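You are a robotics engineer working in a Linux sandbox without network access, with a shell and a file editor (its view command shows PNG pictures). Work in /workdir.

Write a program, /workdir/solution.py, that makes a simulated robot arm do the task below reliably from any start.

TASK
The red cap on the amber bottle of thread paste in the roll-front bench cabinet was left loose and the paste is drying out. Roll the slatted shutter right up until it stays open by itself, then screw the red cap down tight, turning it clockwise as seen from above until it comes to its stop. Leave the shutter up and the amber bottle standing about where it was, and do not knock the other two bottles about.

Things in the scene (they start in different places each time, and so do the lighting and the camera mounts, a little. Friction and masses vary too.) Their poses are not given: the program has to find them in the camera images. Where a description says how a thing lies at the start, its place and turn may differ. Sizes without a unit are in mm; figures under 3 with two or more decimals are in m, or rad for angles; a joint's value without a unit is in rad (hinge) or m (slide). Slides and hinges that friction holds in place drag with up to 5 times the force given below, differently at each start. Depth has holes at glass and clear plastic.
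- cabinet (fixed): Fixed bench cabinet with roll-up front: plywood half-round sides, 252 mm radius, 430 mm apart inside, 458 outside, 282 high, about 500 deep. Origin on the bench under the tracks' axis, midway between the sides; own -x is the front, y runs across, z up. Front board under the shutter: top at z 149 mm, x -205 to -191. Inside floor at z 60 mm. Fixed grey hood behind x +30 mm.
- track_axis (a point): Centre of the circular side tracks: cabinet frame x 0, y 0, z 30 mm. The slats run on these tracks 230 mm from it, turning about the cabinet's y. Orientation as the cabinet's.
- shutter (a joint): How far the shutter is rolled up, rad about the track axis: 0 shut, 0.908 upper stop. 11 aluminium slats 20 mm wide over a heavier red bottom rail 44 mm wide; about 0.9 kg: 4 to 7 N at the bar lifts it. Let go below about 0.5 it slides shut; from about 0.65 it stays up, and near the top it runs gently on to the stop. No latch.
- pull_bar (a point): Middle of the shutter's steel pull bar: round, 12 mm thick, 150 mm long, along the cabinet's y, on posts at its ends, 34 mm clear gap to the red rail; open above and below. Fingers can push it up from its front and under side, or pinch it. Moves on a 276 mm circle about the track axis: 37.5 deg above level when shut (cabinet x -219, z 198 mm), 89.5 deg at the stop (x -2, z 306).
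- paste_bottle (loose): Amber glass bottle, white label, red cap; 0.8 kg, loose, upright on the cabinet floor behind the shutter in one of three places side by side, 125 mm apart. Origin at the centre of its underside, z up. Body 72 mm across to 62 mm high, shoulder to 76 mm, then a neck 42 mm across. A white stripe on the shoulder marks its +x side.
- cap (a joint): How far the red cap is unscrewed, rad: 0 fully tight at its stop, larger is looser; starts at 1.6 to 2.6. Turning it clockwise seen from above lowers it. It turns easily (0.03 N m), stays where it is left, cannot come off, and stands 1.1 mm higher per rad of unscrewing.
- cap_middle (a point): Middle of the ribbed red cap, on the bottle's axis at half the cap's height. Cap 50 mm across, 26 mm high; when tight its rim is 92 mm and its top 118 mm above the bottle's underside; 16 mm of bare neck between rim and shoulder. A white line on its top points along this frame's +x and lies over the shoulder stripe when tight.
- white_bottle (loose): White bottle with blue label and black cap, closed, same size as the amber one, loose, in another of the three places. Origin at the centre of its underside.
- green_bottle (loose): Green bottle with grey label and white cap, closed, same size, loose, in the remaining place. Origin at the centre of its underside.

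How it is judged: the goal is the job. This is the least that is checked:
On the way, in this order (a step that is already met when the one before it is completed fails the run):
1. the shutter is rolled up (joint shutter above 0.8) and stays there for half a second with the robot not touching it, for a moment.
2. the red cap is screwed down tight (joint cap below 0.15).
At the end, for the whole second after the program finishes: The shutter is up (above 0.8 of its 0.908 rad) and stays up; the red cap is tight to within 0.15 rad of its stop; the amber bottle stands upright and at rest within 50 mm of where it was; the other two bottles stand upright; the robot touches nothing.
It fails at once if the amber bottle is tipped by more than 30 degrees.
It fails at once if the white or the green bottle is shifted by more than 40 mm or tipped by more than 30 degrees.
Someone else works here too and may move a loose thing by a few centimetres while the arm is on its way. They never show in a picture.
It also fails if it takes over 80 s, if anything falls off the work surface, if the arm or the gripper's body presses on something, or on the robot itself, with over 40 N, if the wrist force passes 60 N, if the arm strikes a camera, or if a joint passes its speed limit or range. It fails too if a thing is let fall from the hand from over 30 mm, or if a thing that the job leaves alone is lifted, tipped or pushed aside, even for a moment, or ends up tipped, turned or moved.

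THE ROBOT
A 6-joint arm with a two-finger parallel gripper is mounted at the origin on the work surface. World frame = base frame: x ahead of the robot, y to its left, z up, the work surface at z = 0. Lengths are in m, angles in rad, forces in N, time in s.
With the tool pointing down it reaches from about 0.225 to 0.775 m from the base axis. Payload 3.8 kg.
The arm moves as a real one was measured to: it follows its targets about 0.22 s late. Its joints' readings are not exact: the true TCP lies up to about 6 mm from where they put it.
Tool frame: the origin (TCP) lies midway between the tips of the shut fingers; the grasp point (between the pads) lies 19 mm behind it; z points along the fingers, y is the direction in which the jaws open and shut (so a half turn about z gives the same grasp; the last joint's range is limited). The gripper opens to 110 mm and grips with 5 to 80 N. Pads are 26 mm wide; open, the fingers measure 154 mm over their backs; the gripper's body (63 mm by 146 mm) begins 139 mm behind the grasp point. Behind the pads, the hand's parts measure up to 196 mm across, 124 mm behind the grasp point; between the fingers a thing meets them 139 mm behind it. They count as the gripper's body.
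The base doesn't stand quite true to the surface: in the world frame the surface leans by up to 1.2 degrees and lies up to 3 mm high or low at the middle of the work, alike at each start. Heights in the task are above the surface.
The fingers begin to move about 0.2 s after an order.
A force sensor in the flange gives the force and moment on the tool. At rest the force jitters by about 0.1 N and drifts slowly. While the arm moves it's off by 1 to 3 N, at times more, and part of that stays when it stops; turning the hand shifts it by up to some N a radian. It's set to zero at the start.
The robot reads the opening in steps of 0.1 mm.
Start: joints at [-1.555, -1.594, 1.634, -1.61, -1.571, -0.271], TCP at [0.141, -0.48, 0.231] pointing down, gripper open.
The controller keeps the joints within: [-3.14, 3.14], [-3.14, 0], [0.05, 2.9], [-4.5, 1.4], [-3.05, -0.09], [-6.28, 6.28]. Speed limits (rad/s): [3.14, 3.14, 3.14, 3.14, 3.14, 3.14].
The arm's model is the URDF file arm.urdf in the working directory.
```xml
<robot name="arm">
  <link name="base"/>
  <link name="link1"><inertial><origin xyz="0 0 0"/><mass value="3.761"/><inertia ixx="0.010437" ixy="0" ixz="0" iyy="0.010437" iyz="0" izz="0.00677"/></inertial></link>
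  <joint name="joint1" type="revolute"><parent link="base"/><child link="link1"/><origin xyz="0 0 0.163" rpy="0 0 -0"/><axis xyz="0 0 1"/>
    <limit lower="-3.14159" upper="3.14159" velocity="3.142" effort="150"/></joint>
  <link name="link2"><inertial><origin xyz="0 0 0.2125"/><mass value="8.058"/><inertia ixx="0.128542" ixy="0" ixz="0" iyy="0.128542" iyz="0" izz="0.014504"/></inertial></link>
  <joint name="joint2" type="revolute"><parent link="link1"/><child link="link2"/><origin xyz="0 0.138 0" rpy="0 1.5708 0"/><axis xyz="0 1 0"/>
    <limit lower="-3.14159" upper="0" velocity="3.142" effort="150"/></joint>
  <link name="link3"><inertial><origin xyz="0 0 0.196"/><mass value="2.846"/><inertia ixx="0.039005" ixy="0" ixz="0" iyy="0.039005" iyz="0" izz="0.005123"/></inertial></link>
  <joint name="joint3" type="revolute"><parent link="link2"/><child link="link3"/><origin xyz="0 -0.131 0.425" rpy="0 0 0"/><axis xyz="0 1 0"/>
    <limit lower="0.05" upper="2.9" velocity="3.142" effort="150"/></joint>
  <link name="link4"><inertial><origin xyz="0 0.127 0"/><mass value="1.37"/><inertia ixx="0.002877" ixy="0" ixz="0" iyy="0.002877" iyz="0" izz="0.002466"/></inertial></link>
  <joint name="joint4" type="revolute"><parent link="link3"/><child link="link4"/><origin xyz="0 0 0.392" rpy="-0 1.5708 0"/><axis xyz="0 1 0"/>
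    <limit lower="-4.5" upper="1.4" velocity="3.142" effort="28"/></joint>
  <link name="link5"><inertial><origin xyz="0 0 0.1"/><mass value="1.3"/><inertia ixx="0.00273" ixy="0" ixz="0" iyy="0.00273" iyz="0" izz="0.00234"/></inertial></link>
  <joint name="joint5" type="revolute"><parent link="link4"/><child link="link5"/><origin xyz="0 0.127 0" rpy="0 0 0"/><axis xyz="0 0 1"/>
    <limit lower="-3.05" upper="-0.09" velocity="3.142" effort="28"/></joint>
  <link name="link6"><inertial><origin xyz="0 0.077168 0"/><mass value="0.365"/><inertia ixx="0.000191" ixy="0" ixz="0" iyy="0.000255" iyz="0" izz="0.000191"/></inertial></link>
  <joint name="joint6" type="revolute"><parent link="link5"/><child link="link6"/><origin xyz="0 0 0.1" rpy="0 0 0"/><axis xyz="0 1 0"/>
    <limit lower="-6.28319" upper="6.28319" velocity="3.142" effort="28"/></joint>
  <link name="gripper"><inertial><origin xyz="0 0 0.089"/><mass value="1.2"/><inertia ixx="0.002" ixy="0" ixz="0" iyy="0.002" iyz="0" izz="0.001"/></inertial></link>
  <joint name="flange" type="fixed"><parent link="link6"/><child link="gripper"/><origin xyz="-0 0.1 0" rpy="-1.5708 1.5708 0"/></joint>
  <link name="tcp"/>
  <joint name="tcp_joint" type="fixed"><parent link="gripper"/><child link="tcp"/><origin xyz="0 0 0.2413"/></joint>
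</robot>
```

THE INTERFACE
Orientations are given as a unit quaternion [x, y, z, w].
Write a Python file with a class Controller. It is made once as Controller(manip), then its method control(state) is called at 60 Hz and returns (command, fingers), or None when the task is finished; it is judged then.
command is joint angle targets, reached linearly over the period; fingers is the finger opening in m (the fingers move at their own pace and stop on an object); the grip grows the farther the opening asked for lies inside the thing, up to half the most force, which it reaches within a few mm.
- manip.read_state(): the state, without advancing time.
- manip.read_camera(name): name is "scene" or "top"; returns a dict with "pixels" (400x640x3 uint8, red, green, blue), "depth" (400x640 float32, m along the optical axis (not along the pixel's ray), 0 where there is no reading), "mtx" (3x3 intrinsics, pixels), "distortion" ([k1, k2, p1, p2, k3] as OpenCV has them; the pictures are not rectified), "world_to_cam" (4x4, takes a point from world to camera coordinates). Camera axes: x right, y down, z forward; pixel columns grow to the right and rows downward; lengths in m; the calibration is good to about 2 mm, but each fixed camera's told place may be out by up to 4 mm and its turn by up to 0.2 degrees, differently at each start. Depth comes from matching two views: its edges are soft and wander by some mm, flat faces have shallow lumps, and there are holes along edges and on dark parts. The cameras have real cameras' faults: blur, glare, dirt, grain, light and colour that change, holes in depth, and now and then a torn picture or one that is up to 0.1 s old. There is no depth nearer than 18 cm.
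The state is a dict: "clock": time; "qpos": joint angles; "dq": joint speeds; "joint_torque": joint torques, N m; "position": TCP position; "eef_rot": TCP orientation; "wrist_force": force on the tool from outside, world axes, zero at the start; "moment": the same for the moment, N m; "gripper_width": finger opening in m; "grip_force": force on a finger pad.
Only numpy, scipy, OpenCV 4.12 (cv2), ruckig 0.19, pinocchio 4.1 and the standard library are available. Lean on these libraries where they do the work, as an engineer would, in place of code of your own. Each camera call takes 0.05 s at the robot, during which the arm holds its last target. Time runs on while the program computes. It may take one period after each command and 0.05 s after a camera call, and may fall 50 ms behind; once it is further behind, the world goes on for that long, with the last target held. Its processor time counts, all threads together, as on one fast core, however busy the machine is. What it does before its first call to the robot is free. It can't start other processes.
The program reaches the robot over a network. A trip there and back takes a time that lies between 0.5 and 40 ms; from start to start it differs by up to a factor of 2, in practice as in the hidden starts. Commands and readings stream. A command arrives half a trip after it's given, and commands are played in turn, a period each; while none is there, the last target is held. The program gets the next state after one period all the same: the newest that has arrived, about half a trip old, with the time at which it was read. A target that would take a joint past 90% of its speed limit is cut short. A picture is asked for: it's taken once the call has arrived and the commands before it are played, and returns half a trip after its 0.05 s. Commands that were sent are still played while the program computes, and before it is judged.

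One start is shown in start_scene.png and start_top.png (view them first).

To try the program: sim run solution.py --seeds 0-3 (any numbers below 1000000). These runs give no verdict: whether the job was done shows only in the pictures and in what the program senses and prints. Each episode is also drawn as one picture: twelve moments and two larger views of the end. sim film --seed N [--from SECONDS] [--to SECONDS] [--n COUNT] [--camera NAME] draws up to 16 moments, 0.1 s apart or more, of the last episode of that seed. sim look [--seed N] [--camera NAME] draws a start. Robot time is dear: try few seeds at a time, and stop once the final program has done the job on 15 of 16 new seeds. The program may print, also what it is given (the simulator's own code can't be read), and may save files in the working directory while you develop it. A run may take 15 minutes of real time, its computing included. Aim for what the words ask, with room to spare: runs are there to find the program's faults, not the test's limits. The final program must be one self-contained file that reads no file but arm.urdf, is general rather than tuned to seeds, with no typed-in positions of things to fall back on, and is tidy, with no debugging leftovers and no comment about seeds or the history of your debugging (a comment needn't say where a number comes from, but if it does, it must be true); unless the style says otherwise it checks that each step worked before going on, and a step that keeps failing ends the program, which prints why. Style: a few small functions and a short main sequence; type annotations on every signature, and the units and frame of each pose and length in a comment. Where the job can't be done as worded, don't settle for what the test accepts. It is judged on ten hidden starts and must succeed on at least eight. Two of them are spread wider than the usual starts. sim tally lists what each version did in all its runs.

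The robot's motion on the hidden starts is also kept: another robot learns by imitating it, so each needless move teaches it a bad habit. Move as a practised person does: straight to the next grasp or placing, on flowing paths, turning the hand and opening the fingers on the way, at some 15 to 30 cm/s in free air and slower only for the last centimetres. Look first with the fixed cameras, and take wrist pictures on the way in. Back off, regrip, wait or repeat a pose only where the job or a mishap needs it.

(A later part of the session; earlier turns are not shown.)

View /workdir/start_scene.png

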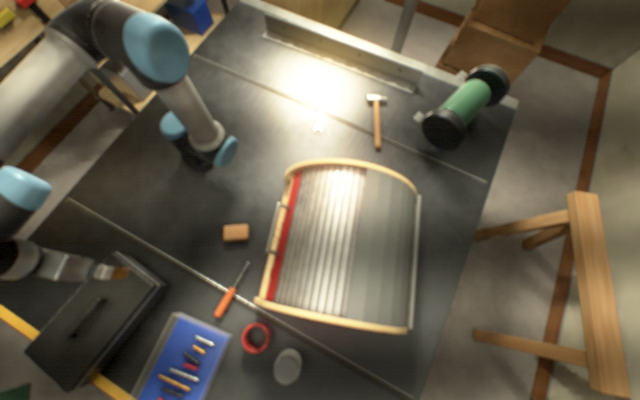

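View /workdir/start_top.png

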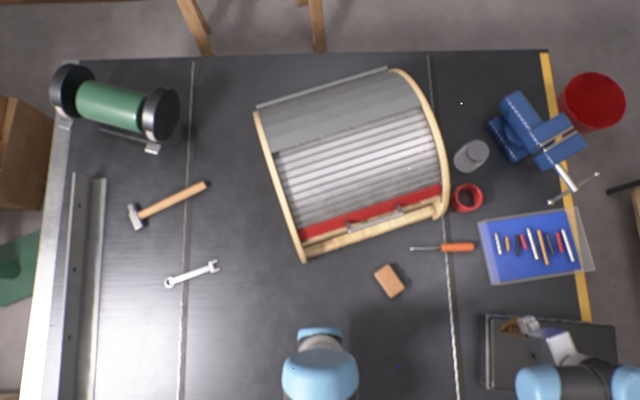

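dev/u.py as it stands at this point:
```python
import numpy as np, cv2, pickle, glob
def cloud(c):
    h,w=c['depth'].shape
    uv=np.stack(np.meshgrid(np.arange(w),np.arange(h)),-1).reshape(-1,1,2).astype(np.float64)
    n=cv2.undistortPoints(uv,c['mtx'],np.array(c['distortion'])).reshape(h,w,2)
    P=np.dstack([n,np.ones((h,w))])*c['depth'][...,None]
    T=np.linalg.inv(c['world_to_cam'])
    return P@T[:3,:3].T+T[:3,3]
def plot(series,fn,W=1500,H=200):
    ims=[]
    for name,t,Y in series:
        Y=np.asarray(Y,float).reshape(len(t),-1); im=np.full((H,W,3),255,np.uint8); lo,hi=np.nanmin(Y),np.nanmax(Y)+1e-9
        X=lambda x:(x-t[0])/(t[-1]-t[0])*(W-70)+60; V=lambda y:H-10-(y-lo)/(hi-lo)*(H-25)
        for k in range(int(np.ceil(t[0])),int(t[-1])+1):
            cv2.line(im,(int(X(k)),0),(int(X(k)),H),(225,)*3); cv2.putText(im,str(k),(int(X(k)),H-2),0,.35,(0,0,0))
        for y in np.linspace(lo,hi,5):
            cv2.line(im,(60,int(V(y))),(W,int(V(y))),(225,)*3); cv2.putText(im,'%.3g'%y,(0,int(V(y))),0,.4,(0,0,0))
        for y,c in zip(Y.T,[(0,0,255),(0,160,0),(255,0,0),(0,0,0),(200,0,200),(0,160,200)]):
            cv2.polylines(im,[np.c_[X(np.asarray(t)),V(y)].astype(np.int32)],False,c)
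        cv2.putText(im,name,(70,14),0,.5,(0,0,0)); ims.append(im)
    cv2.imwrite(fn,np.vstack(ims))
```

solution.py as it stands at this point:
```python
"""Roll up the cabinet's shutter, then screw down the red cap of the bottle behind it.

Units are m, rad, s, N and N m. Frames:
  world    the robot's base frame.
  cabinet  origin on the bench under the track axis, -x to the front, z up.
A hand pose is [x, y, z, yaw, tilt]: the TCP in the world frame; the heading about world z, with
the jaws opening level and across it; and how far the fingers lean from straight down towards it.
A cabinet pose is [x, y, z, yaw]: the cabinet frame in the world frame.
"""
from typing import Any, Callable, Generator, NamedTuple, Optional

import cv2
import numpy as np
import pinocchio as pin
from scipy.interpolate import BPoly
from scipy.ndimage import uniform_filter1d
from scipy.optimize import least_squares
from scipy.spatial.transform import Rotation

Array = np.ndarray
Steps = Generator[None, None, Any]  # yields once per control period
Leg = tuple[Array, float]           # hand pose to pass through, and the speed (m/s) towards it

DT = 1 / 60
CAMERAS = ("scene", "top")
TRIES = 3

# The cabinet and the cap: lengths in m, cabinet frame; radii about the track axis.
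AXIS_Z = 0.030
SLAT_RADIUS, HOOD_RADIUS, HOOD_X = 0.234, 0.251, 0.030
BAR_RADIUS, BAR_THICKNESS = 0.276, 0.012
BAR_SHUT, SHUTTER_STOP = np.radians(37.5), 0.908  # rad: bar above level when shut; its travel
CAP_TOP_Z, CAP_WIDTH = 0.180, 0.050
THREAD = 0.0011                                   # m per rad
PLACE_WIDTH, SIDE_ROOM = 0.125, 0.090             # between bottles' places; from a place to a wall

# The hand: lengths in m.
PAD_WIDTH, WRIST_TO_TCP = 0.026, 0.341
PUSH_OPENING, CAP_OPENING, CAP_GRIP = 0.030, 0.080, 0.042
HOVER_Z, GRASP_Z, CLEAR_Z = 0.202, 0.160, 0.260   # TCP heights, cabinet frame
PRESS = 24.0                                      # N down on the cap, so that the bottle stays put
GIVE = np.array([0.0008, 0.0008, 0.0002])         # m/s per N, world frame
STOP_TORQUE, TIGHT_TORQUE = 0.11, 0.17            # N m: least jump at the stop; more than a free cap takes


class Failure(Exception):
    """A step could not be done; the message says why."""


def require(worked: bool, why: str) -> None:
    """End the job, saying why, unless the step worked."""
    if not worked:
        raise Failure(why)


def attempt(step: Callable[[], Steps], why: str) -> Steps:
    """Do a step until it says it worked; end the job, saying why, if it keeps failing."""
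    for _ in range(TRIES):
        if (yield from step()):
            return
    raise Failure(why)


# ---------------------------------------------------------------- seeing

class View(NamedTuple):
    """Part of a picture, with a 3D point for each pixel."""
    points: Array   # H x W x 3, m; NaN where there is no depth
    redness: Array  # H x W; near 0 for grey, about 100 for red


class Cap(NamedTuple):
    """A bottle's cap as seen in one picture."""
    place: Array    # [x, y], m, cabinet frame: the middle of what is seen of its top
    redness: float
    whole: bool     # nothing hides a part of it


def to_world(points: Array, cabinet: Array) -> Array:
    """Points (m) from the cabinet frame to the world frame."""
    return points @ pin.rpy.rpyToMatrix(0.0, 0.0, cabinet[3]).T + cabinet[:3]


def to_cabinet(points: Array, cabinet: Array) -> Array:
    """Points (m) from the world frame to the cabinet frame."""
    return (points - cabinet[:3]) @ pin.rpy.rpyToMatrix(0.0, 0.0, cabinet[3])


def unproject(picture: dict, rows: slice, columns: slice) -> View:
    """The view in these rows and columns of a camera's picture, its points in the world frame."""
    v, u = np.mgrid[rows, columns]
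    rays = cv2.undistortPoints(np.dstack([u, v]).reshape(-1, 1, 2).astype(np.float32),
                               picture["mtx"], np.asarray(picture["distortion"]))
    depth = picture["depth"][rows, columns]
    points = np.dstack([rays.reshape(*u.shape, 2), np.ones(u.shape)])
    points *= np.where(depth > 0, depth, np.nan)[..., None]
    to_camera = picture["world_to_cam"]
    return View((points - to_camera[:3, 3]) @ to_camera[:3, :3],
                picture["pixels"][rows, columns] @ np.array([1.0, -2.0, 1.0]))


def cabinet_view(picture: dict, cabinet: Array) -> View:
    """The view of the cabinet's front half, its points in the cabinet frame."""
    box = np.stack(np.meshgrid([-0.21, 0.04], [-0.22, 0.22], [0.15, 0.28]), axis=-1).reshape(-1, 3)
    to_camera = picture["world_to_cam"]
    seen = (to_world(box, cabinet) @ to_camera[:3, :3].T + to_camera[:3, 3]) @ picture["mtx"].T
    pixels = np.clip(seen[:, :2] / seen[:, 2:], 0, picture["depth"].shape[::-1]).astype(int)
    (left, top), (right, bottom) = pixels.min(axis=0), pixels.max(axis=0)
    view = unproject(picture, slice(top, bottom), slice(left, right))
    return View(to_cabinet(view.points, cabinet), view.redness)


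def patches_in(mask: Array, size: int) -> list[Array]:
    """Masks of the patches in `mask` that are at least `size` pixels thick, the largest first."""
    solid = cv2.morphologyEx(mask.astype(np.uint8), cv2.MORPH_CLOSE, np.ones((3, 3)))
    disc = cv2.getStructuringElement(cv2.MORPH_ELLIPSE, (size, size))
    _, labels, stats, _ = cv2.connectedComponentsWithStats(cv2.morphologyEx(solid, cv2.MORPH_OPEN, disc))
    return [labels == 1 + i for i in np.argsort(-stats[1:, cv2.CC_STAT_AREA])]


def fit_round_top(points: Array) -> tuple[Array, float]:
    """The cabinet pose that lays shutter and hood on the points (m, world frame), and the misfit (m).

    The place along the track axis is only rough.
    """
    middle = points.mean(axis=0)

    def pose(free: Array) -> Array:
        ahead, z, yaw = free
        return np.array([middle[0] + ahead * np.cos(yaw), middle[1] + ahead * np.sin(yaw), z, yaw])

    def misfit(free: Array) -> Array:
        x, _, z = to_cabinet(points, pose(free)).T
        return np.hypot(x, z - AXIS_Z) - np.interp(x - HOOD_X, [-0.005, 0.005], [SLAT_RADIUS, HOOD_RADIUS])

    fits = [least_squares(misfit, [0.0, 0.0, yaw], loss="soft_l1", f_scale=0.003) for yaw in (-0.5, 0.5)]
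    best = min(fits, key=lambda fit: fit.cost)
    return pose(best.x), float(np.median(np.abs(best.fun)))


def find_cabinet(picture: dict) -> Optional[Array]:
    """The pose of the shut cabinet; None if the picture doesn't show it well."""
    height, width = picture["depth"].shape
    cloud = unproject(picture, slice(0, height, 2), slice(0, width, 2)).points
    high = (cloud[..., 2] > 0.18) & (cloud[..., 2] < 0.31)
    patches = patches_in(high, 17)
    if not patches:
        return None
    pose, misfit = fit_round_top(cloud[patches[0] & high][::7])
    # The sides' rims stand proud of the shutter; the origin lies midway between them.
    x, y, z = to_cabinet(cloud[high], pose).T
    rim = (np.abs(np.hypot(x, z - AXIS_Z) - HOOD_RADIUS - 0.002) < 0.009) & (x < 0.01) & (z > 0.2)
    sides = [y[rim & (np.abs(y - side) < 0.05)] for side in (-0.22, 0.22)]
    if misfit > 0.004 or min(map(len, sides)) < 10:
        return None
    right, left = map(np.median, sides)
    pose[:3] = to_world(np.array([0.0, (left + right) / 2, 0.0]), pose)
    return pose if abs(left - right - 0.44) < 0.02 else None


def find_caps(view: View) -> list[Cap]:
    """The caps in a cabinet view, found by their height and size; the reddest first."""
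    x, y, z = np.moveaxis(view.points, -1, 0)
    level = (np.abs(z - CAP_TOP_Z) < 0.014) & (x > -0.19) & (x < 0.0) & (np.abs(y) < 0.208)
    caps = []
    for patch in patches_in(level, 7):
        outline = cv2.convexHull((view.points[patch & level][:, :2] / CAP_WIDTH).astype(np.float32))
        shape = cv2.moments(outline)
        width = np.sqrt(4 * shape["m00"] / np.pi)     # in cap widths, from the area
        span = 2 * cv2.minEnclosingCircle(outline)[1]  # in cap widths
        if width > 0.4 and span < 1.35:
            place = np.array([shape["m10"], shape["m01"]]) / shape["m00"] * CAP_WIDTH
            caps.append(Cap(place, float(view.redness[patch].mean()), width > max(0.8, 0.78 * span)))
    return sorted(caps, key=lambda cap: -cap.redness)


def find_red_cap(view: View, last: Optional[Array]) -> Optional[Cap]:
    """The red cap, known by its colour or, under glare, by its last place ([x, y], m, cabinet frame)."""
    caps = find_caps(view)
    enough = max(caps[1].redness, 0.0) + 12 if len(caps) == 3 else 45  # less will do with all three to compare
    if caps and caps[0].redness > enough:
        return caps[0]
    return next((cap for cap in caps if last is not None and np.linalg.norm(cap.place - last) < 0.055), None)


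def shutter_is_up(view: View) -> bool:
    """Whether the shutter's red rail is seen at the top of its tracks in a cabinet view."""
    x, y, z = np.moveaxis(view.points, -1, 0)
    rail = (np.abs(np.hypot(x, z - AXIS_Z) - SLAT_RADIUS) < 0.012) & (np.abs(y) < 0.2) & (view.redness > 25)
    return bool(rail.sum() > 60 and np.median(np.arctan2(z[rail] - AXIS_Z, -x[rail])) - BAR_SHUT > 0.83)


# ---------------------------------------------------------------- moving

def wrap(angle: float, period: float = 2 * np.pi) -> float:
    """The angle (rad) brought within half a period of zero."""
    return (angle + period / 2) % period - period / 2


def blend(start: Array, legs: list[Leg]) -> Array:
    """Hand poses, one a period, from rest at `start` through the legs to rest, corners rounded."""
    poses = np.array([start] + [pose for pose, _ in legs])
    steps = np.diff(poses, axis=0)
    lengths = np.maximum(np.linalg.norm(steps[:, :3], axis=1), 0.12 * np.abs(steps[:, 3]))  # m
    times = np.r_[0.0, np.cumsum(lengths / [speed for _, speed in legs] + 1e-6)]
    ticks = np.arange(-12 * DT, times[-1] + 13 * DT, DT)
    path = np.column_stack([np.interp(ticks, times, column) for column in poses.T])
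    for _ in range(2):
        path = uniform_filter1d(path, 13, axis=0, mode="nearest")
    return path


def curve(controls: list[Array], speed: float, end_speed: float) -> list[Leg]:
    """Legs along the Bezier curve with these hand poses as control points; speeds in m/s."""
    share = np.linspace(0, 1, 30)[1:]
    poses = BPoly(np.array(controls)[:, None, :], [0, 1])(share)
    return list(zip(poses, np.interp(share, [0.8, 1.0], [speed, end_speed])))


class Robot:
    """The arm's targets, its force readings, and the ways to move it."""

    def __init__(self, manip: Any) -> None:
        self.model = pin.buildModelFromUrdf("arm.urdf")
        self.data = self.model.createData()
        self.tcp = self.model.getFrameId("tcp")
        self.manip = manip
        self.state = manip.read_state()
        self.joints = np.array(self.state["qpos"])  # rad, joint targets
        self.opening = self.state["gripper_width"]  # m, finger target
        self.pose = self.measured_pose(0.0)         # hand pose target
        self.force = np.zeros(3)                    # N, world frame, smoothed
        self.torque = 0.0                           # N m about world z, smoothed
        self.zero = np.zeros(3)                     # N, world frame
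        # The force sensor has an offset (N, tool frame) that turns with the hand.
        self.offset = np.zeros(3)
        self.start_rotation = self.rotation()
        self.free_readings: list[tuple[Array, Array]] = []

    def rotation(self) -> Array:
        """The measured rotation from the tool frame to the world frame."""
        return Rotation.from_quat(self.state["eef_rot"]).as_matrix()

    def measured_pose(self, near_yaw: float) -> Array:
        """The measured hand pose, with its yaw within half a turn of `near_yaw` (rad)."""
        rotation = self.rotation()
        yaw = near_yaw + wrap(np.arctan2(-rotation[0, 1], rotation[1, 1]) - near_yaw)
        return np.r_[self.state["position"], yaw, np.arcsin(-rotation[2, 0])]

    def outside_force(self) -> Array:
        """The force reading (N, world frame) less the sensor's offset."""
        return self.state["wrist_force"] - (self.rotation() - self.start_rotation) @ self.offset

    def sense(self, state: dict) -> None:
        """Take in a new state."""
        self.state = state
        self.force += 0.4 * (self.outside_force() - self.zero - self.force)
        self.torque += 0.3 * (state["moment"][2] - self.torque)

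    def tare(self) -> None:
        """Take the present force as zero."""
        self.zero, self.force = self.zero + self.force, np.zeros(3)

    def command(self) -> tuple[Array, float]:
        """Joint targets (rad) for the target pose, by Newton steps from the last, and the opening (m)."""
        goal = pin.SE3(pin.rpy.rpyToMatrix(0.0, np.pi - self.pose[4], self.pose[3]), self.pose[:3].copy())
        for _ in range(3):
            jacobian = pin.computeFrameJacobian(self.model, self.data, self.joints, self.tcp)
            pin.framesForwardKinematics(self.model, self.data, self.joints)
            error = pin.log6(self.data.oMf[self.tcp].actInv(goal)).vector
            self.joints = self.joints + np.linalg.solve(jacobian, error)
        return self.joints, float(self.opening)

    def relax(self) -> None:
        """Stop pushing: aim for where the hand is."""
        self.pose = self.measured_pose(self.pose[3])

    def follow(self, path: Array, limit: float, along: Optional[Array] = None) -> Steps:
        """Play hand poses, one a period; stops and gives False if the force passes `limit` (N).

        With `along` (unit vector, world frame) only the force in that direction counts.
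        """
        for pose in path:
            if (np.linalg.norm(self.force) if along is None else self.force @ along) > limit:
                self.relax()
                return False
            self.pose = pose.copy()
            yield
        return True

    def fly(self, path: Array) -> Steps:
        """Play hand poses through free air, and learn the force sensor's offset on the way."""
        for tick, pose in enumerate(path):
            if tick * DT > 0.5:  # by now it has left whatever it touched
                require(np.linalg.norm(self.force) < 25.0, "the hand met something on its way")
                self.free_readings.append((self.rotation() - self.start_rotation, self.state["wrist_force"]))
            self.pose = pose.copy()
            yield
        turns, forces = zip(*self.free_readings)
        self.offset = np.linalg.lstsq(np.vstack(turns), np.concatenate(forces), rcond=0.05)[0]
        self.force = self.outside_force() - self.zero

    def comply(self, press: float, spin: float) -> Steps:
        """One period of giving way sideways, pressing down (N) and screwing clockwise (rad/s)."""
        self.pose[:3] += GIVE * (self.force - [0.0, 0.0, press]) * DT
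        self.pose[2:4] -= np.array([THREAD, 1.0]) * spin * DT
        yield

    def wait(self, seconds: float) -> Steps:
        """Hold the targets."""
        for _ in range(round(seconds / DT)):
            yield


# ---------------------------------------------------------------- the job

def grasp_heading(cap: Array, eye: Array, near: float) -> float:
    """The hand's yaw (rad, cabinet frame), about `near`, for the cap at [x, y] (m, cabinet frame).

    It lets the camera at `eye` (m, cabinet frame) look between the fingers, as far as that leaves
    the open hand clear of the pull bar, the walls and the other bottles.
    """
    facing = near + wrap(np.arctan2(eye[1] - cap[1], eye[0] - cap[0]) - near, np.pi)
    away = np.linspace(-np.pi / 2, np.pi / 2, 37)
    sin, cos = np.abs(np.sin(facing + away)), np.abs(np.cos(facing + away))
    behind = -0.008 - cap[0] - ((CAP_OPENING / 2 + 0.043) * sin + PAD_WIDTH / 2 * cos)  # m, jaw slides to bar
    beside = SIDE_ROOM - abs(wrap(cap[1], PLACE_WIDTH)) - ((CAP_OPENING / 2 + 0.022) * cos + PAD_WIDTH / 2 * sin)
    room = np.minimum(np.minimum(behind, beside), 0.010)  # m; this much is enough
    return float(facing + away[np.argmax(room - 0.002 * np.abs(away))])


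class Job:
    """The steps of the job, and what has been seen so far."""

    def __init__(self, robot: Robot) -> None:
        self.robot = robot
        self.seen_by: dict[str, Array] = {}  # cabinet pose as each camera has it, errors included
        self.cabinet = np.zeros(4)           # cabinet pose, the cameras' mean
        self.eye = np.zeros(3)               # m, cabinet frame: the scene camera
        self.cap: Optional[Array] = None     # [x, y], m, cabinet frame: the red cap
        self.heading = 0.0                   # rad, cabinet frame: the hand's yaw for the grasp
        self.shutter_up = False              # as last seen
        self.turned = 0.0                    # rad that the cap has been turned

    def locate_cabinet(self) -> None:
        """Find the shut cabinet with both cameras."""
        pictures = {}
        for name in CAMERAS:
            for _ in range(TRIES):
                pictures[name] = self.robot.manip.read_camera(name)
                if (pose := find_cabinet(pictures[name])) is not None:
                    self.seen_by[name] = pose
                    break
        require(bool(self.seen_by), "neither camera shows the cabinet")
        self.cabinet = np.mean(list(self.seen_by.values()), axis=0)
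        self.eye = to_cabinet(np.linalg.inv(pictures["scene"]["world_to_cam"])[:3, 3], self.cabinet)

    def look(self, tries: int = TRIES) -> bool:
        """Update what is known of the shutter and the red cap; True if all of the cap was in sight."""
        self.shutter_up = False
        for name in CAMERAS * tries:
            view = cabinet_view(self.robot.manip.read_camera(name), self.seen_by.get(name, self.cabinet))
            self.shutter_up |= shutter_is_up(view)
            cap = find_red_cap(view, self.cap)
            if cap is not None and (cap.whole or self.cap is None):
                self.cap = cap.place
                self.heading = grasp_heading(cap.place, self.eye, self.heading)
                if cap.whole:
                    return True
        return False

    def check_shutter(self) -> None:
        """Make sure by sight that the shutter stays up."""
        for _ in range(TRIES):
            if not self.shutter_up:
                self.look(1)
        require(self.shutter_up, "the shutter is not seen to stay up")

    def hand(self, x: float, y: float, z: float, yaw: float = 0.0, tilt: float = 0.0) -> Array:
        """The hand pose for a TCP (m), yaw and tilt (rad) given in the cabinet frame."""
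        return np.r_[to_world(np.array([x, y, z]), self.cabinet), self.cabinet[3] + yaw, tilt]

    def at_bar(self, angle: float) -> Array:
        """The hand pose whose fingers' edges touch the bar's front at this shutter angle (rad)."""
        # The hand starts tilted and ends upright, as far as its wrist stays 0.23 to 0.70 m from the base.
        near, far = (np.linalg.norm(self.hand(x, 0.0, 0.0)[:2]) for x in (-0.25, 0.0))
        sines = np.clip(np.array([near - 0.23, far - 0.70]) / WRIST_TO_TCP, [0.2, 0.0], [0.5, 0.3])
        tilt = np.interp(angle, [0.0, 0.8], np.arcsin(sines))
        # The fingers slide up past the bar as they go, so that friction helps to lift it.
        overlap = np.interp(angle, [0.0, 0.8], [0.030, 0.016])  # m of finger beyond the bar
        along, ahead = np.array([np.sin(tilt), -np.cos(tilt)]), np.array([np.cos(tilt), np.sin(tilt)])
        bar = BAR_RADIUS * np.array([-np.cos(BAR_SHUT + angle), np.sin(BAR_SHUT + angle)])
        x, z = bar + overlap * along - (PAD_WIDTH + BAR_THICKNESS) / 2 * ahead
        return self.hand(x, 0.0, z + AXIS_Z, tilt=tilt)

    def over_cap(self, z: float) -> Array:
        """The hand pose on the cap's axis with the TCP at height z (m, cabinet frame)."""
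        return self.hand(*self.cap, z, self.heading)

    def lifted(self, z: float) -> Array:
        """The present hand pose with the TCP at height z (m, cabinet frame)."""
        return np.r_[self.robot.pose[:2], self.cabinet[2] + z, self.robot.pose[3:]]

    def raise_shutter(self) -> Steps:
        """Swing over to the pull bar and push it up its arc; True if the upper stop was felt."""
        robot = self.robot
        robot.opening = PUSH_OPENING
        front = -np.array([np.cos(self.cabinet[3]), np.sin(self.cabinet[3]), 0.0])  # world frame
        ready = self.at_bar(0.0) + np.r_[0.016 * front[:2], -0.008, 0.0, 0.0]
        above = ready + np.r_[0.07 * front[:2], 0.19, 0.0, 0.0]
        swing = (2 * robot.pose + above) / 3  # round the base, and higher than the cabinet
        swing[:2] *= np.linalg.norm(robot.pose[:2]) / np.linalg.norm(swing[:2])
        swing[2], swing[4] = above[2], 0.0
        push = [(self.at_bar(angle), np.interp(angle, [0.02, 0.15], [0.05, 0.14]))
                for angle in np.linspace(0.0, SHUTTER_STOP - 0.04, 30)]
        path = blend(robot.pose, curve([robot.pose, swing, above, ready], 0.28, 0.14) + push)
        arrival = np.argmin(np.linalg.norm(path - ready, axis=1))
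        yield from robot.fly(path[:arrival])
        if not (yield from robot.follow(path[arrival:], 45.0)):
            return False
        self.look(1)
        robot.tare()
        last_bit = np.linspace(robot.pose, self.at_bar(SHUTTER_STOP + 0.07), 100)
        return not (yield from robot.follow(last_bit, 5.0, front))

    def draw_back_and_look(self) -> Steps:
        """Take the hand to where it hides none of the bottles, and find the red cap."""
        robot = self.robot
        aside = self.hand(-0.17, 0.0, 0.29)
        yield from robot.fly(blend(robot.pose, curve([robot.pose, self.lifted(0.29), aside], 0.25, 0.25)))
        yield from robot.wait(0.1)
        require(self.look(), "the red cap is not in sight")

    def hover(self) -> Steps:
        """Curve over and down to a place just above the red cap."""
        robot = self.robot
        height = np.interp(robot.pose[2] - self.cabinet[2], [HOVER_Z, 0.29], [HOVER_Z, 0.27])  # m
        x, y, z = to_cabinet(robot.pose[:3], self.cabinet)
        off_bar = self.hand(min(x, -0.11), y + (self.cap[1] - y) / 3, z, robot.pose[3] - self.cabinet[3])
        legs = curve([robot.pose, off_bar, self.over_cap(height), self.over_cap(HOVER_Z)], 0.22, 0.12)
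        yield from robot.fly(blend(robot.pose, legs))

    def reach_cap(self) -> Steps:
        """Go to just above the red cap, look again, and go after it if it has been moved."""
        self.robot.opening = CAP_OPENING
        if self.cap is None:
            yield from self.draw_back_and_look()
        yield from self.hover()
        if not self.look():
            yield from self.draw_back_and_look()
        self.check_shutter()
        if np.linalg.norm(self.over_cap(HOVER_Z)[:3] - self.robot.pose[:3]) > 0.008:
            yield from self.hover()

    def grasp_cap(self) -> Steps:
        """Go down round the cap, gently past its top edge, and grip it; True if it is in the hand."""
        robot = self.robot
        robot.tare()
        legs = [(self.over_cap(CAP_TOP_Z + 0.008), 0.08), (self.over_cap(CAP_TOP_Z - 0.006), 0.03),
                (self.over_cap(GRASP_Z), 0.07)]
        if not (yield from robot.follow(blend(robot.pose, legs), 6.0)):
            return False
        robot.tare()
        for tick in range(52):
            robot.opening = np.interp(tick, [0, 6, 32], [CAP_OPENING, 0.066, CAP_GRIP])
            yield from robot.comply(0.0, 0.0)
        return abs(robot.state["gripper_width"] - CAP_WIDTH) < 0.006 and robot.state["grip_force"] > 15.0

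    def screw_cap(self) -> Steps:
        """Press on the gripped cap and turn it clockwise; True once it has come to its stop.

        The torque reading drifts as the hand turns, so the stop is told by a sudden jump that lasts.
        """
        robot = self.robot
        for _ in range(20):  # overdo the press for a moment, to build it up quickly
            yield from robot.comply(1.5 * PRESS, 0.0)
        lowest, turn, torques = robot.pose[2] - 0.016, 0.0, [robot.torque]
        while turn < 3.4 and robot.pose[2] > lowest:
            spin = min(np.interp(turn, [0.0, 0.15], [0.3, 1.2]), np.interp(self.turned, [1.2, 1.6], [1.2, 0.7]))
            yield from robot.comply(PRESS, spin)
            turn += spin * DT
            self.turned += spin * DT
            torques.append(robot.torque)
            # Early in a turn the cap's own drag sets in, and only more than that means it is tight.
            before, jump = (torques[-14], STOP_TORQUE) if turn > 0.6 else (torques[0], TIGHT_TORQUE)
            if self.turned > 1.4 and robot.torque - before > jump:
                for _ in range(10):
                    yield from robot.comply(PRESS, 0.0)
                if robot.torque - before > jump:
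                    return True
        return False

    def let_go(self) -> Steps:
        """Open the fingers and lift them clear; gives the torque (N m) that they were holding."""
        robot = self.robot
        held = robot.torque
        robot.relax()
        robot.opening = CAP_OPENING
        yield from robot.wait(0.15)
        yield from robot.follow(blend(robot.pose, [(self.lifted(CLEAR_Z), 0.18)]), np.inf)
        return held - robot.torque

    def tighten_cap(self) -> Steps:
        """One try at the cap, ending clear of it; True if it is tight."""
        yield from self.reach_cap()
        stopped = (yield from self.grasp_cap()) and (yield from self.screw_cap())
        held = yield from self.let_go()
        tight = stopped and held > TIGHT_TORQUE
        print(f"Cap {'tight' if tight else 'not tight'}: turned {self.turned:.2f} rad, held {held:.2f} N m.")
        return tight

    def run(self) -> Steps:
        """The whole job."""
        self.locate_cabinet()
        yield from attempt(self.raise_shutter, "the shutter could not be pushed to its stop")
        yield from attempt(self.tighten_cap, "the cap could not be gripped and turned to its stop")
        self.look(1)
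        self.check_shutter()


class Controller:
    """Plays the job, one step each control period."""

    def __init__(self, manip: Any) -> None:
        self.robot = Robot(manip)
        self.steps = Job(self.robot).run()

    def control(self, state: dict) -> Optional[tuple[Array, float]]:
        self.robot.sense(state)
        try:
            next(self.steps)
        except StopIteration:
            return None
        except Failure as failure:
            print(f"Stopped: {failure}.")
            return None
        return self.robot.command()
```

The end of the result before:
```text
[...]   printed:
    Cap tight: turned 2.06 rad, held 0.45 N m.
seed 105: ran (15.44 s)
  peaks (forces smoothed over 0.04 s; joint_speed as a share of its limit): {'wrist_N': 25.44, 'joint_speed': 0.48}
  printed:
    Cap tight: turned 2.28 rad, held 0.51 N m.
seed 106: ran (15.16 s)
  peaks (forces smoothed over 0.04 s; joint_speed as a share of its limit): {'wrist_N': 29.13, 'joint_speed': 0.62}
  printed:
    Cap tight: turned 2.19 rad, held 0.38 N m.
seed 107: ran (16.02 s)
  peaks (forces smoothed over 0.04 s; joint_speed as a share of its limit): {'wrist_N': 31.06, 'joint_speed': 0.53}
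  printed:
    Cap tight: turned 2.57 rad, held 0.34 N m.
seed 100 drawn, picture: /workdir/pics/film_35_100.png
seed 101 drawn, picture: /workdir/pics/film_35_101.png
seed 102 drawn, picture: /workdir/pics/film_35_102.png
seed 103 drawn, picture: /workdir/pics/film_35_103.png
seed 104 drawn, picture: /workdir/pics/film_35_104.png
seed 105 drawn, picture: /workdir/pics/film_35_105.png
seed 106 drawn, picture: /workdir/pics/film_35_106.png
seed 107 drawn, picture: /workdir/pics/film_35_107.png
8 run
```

```bash
cd /workdir; sim run solution.py --seeds 108-115 | grep -v printed; sim tally solution.py; python3 - <<'E'
import cv2,glob,numpy as np
o=[]
for s in range(100,116):
    I=cv2.imread(sorted(glob.glob(f'pics/film_*_{s}.png'))[-1]); c=cv2.resize(I[745:1045,760:1120],(480,400),interpolation=cv2.INTER_CUBIC); cv2.putText(c,str(s),(5,25),0,.8,(0,255,255),2); o.append(c)
cv2.imwrite('dev/b.png',np.vstack([np.hstack(o[i:i+4]) for i in range(0,16,4)]))
E
```

View /workdir/dev/b.png

View /workdir/pics/film_35_107.png

```text
seed 108: ran (15.34 s)
  peaks (forces smoothed over 0.04 s; joint_speed as a share of its limit): {'wrist_N': 25.64, 'joint_speed': 0.64}
    Cap tight: turned 2.06 rad, held 0.40 N m.
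seed 109: ran (16.47 s)
  peaks (forces smoothed over 0.04 s; joint_speed as a share of its limit): {'wrist_N': 27.7, 'joint_speed': 0.63}
    Cap tight: turned 2.55 rad, held 0.44 N m.
seed 110: ran (15.98 s)
  peaks (forces smoothed over 0.04 s; joint_speed as a share of its limit): {'wrist_N': 27.7, 'joint_speed': 0.63}
    Cap tight: turned 2.50 rad, held 0.53 N m.
seed 111: ran (15.3 s)
  peaks (forces smoothed over 0.04 s; joint_speed as a share of its limit): {'wrist_N': 27.94, 'joint_speed': 0.57}
    Cap tight: turned 2.14 rad, held 0.48 N m.
seed 112: ran (17.06 s)
  peaks (forces smoothed over 0.04 s; joint_speed as a share of its limit): {'wrist_N': 27.88, 'joint_speed': 0.6}
    Cap tight: turned 2.78 rad, held 0.43 N m.
seed 113: ran (15.67 s)
  peaks (forces smoothed over 0.04 s; joint_speed as a share of its limit): {'wrist_N': 29.9, 'joint_speed': 0.38}
    Cap tight: turned 2.58 rad, held 0.52 N m.
seed 114: ran (15.46 s)
  peaks (forces smoothed over 0.04 s; joint_speed as a share of its limit): {'wrist_N': 26.67, 'joint_speed': 0.38}
    Cap tight: turned 2.36 rad, held 0.38 N m.
seed 115: ran (19.26 s)
  peaks (forces smoothed over 0.04 s; joint_speed as a share of its limit): {'wrist_N': 28.11, 'joint_speed': 0.67}
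    Cap tight: turned 2.64 rad, held 0.39 N m.
seed 108 drawn, picture: /workdir/pics/film_43_108.png
seed 109 drawn, picture: /workdir/pics/film_43_109.png
seed 110 drawn, picture: /workdir/pics/film_43_110.png
seed 111 drawn, picture: /workdir/pics/film_43_111.png
seed 112 drawn, picture: /workdir/pics/film_43_112.png
seed 113 drawn, picture: /workdir/pics/film_43_113.png
seed 114 drawn, picture: /workdir/pics/film_43_114.png
seed 115 drawn, picture: /workdir/pics/film_43_115.png
8 run
version 1, dev/cap.py: 6 runs, on seeds 0-5; peak wrist force 0 N, highest fall 0 mm, largest shift of a thing to be left alone 0 mm
version 2, dev/e1.py: 3 runs, on seeds 0-2; peak wrist force 28 N, highest fall 0 mm, largest shift of a thing to be left alone 0 mm
version 3, dev/logged.py: 3 runs, on seeds 0-2; peak wrist force 18 N, highest fall 0 mm, largest shift of a thing to be left alone 10 mm
version 4, dev/logged.py: 6 runs, on seeds 3-8; peak wrist force 28 N, highest fall 0 mm, largest shift of a thing to be left alone 1 mm
version 5, dev/logged.py: 6 runs, on seeds 6,9-13; peak wrist force 27 N, highest fall 0 mm, largest shift of a thing to be left alone 0 mm
version 6, dev/faulty.py: 3 runs, on seeds 2-4; peak wrist force 31 N, highest fall 0 mm, largest shift of a thing to be left alone 1 mm
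version 7, solution.py as it stands: 16 runs, on seeds 100-115; peak wrist force 31 N, highest fall 0 mm, largest shift of a thing to be left alone 1 mm
```

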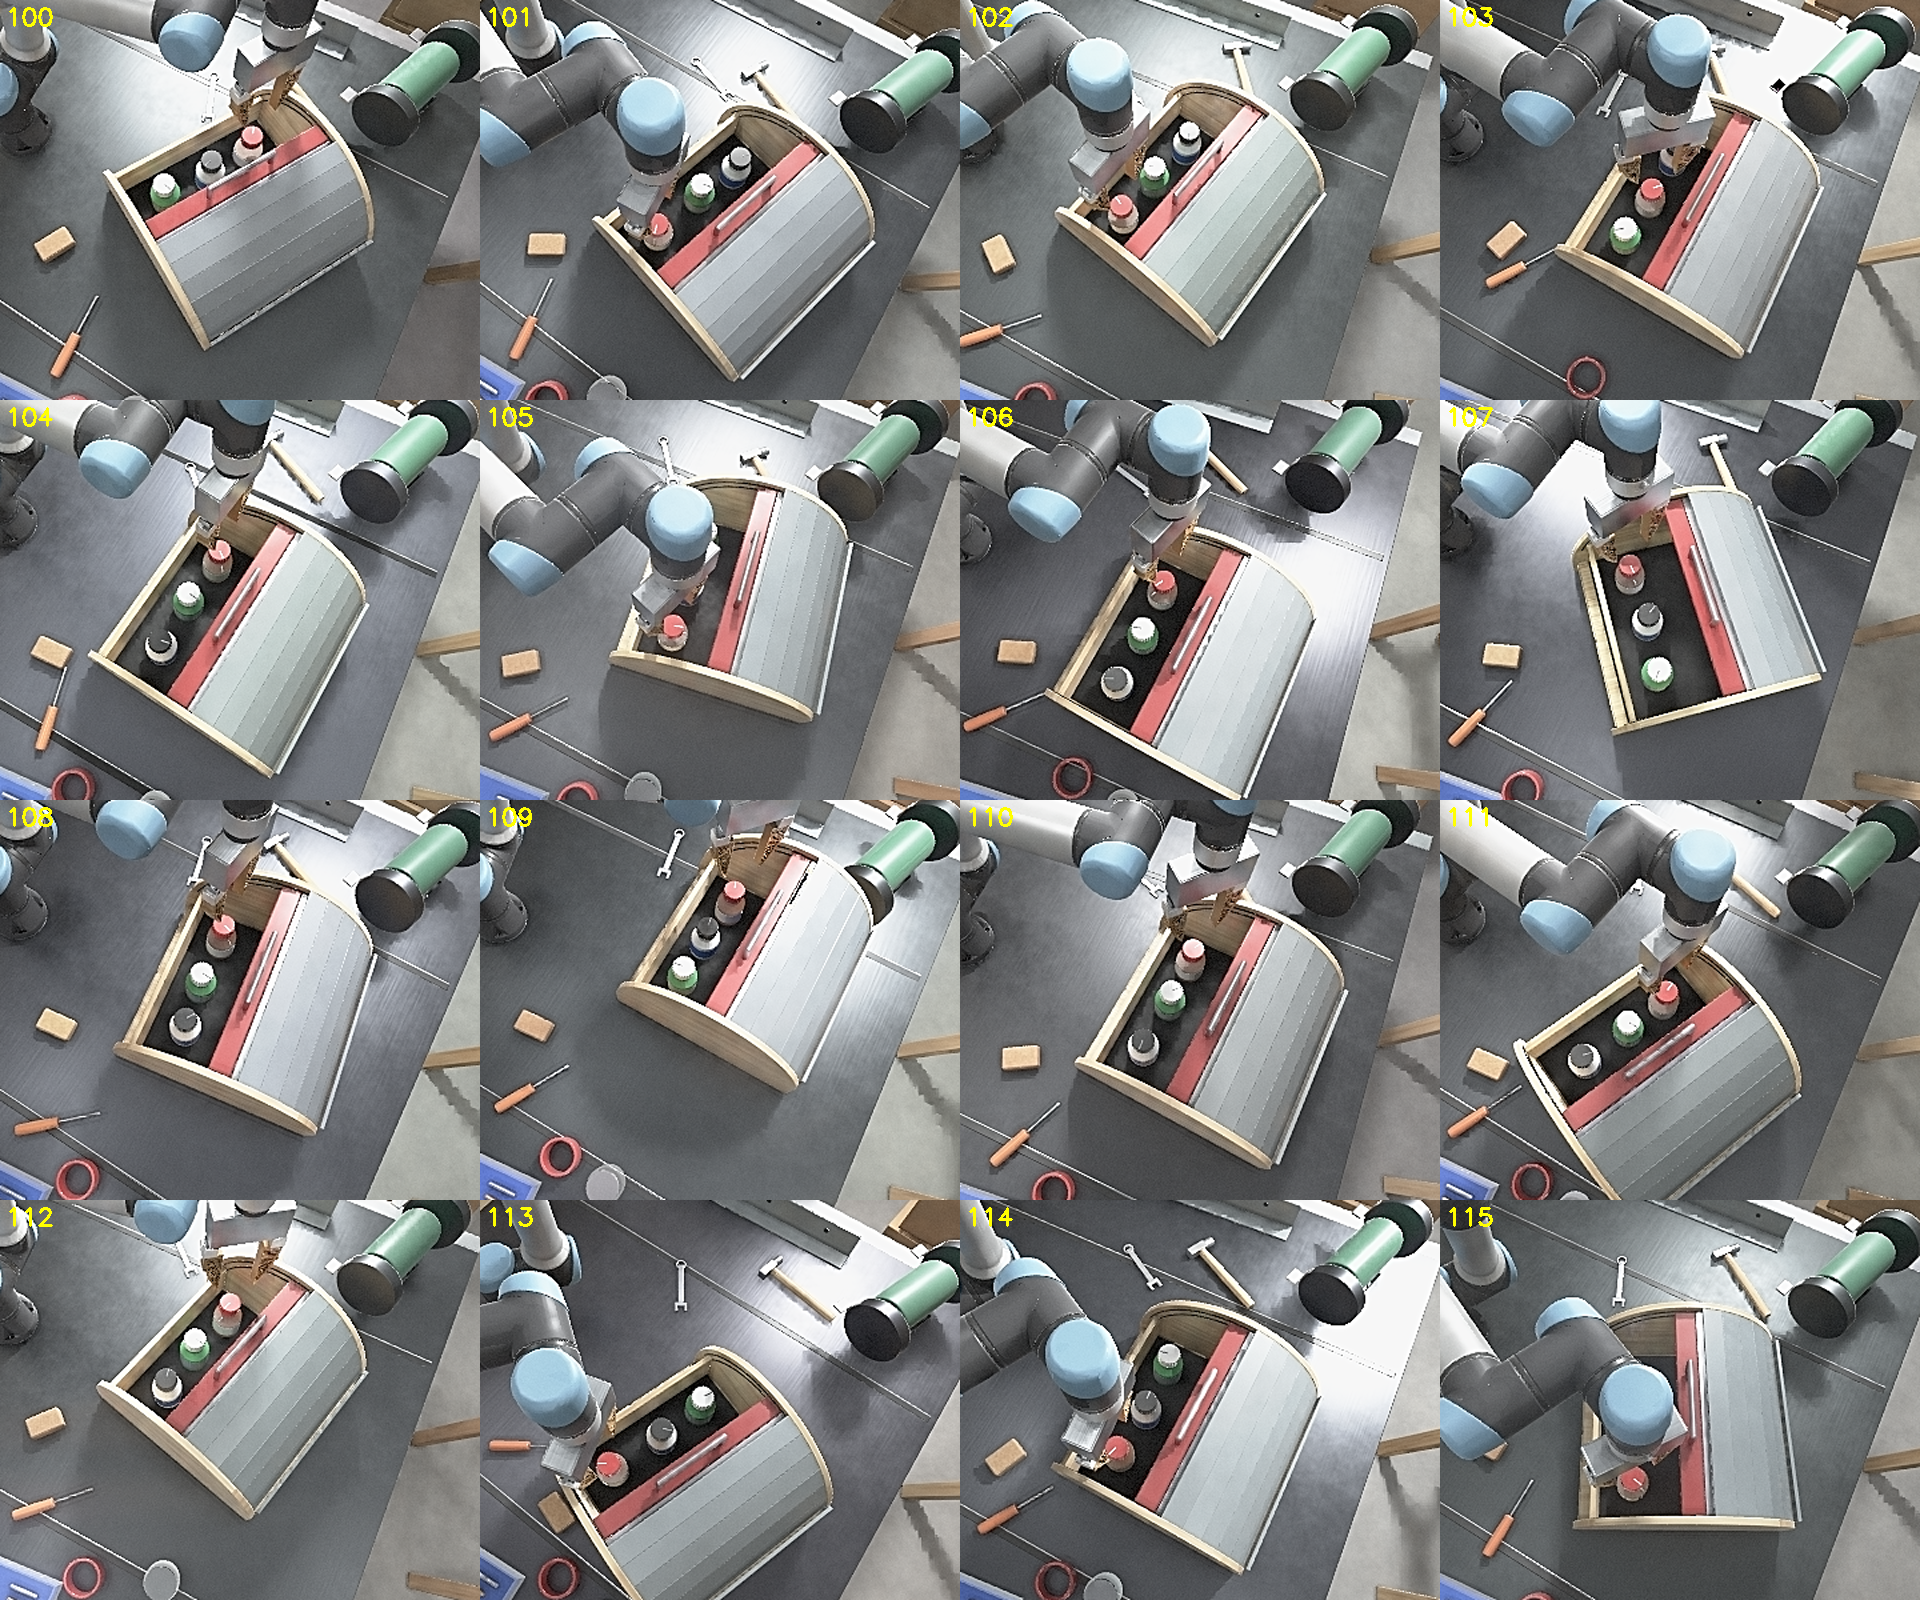

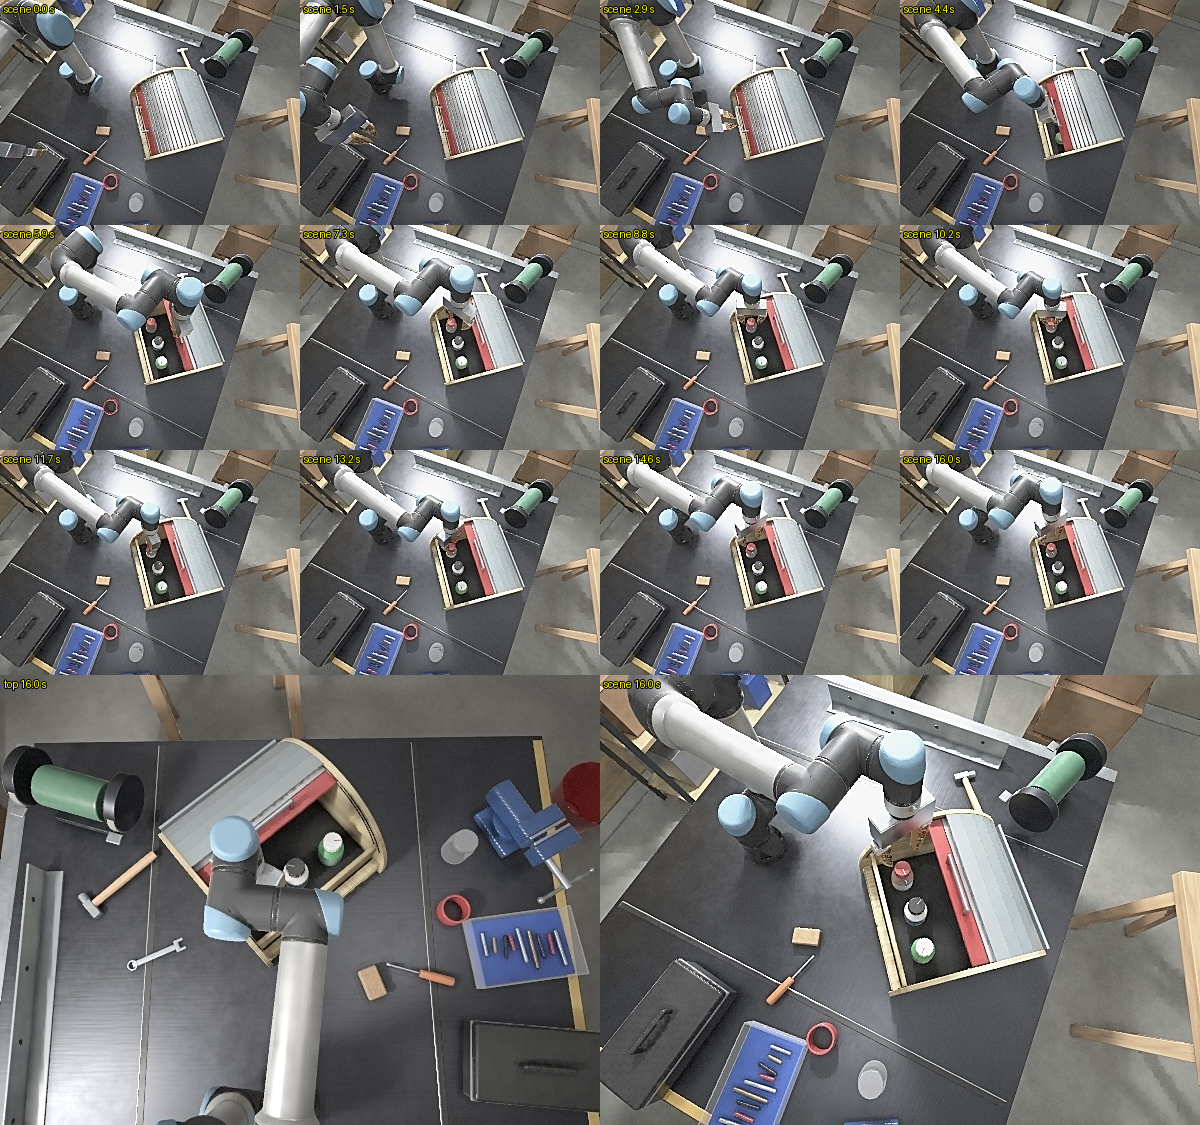

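```bash
cd /workdir; sim film --seed 115 --from 5 --to 12.5 --n 16; cd dev; python3 - <<'E'
from u import *
import sys,os; sys.path.insert(0,'..'); from solution import *
for f in sorted(glob.glob('old/*.pkl')+glob.glob('runs/*.pkl'),key=os.path.getmtime):
    d=pickle.load(open(f,'rb')); L=d['log']
    R=Rotation.from_quat([l[0]['eef_rot'] for l in L]).as_matrix(); yaw=np.unwrap(np.arctan2(-R[:,0,1],R[:,1,1])); M=np.array([l[0]['moment'][2] for l in L]); w=np.array([l[0]['gripper_width'] for l in L])
    i=[k for k in range(5,len(L)) if L[k][3]=='screw_cap' and M[k]-M[k-4]>.1]
    caps=lambda p:[(c.place*1000).round().tolist() for c in sorted(find_caps(cabinet_view(p[2],d['seen'][p[1]])),key=lambda c:c.place[1]) if c.whole]
    sc=[p for p in d['pics'] if p[1]=='scene' and p[0]>7]
    if i:
        k=i[0]-1; e=k+np.argmax(w[k:]>.05); print(f,'past stop %.3f, back %.3f'%(yaw[k]-yaw[k:e].min(),yaw[e]-yaw[k:e].min()),caps(sc[0]),caps(sc[-1]))
E
```

```text
picture: /workdir/pics/part_0_115.png
old/r_0.614_0.158.pkl past stop 1.398, back -0.000 [[-113.0, -114.0], [-113.0, 5.0]] [[-114.0, -115.0], [-114.0, 4.0]]
old/r_0.653_-0.115.pkl past stop 0.920, back -0.000 [[-112.0, -121.0], [-108.0, 5.0], [-114.0, 128.0]] [[-112.0, -122.0], [-108.0, 4.0], [-116.0, 118.0]]
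old/r_0.667_-0.031.pkl past stop 0.141, back 0.011 [[-112.0, -124.0], [-110.0, 118.0]] [[-112.0, -124.0], [-120.0, -1.0], [-110.0, 118.0]]
old/r_0.680_0.057.pkl past stop 0.145, back 0.012 [[-111.0, -119.0], [-111.0, 0.0]] [[-114.0, -119.0], [-110.0, -1.0], [-101.0, 127.0]]
old/r_0.580_0.155.pkl past stop 0.141, back 0.011 [[-111.0, -116.0], [-118.0, -1.0], [-118.0, 135.0]] [[-112.0, -118.0], [-119.0, -2.0], [-118.0, 133.0]]
old/r_0.677_0.080.pkl past stop 0.131, back 0.011 [[-111.0, -123.0], [-116.0, 4.0]] [[-109.0, -123.0], [-108.0, 121.0]]
old/r_0.610_0.153.pkl past stop 0.150, back 0.014 [[-115.0, -123.0], [-104.0, 125.0]] [[-116.0, -124.0], [-106.0, 126.0]]
old/r_0.673_-0.020.pkl past stop 0.152, back 0.017 [[-119.0, -117.0], [-105.0, 3.0], [-109.0, 120.0]] [[-120.0, -116.0], [-105.0, 3.0]]
old/r_0.643_0.010.pkl past stop 0.157, back 0.016 [[-120.0, -120.0], [-111.0, 8.0]] [[-120.0, -118.0], [-107.0, 6.0]]
old/r_0.616_0.035.pkl past stop 0.163, back 0.017 [[-103.0, -120.0], [-109.0, 119.0]] [[-102.0, -120.0], [-108.0, 6.0], [-108.0, 119.0]]
old/r_0.669_0.019.pkl past stop 0.163, back 0.018 [[-115.0, -129.0], [-113.0, 7.0], [-119.0, 125.0]] [[-115.0, -128.0], [-113.0, 6.0]]
old/r_0.691_0.174.pkl past stop 0.145, back 0.016 [[-105.0, -125.0], [-115.0, -1.0], [-112.0, 135.0]] [[-107.0, -126.0], [-115.0, -2.0], [-112.0, 134.0]]
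old/r_0.655_0.079.pkl past stop 0.169, back 0.016 [[-119.0, -123.0], [-119.0, 8.0]] [[-119.0, -123.0], [-120.0, 7.0]]
```

View /workdir/pics/part_0_115.png

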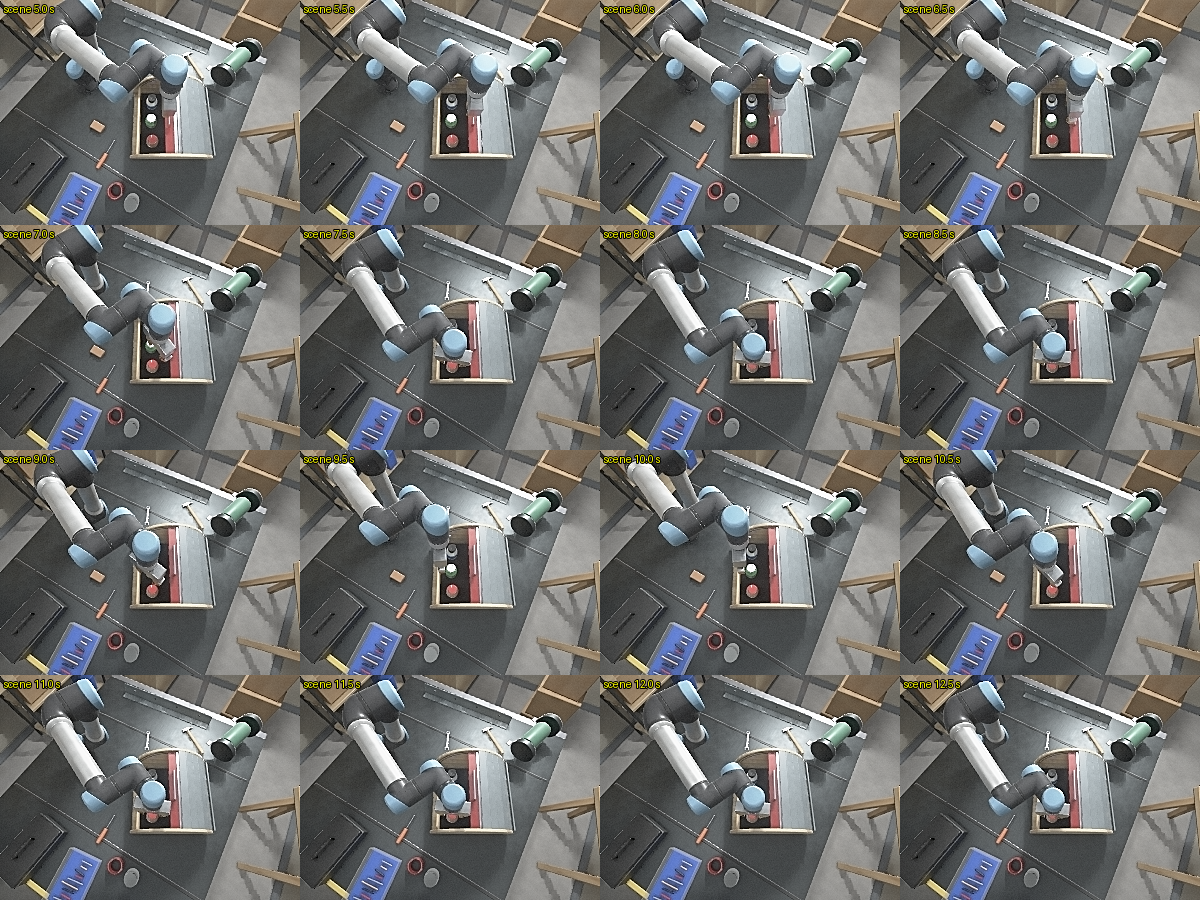

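```bash
cd /workdir; python3 - <<'E'
s=open('solution.py').read()
def rep(a,b):
    global s
    assert s.count(a)==1,a
    s=s.replace(a,b)
rep('''    def lifted(self''','''    def lookout(self, z: float = HOVER_Z) -> Array:
        """As over_cap, but set back where the hand's body would hide the cap from the scene camera."""
        sight = (self.eye[:2] - self.cap) / (self.eye[2] - CAP_TOP_Z)  # m sideways per m up
        slope = np.linalg.norm(sight)
        back = np.clip(0.060 - 0.18 * slope, 0.0, 0.035)               # m
        return self.hand(*(self.cap - back * sight / slope), z, self.heading)

    def lifted(self''')
rep("self.over_cap(height), self.over_cap(HOVER_Z)]","self.lookout(height), self.lookout()]")
rep("np.linalg.norm(self.over_cap(HOVER_Z)[:3] - self","np.linalg.norm(self.lookout()[:3] - self")
rep('''        legs = [(self.over_cap(CAP_TOP_Z + 0.008), 0.08), (self.over_cap(CAP_TOP_Z - 0.006), 0.03),
                (self.over_cap(GRASP_Z), 0.07)]''','''        legs = [(self.over_cap(CAP_TOP_Z + 0.009), 0.08), (self.over_cap(CAP_TOP_Z - 0.006), 0.03),
                (self.over_cap(GRASP_Z), 0.07)]''')
rep("[1.2, 1.6], [1.2, 0.7]","[1.3, 1.65], [1.2, 0.45]")
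rep("            spin = min(","            # Slow down where the stop may come, so that the bottle is hardly carried round.\n            spin = min(")
open('solution.py','w').write(s)
E
sim run solution.py --seeds 115,200-207 | grep -v -e printed -e drawn
```

```text
seed 115: ran (16.85 s)
  peaks (forces smoothed over 0.04 s; joint_speed as a share of its limit): {'wrist_N': 25.89, 'joint_speed': 0.63}
    Cap tight: turned 2.58 rad, held 0.38 N m.
seed 200: ran (16.84 s)
  peaks (forces smoothed over 0.04 s; joint_speed as a share of its limit): {'wrist_N': 26.73, 'joint_speed': 0.6}
    Cap tight: turned 2.17 rad, held 0.40 N m.
seed 201: ran (15.16 s)
  peaks (forces smoothed over 0.04 s; joint_speed as a share of its limit): {'wrist_N': 25.63, 'joint_speed': 0.51}
    Cap tight: turned 1.93 rad, held 0.50 N m.
seed 202: ran (15.63 s)
  peaks (forces smoothed over 0.04 s; joint_speed as a share of its limit): {'wrist_N': 26.45, 'joint_speed': 0.63}
    Cap tight: turned 2.17 rad, held 0.39 N m.
seed 203: ran (14.97 s)
  peaks (forces smoothed over 0.04 s; joint_speed as a share of its limit): {'wrist_N': 26.34, 'joint_speed': 0.38}
    Cap tight: turned 1.75 rad, held 0.48 N m.
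seed 204: ran (15.64 s)
  peaks (forces smoothed over 0.04 s; joint_speed as a share of its limit): {'wrist_N': 28.97, 'joint_speed': 0.55}
    Cap tight: turned 2.11 rad, held 0.36 N m.
seed 205: ran (15.62 s)
  peaks (forces smoothed over 0.04 s; joint_speed as a share of its limit): {'wrist_N': 26.06, 'joint_speed': 0.56}
    Cap tight: turned 1.98 rad, held 0.41 N m.
seed 206: ran (20.59 s)
  peaks (forces smoothed over 0.04 s; joint_speed as a share of its limit): {'wrist_N': 27.48, 'joint_speed': 0.56}
    Cap not tight: turned 0.00 rad, held 0.02 N m.
    Cap not tight: turned 0.00 rad, held 0.03 N m.
    Cap tight: turned 2.14 rad, held 0.47 N m.
seed 207: ran (15.19 s)
  peaks (forces smoothed over 0.04 s; joint_speed as a share of its limit): {'wrist_N': 29.09, 'joint_speed': 0.59}
    Cap tight: turned 1.84 rad, held 0.31 N m.
9 run
```

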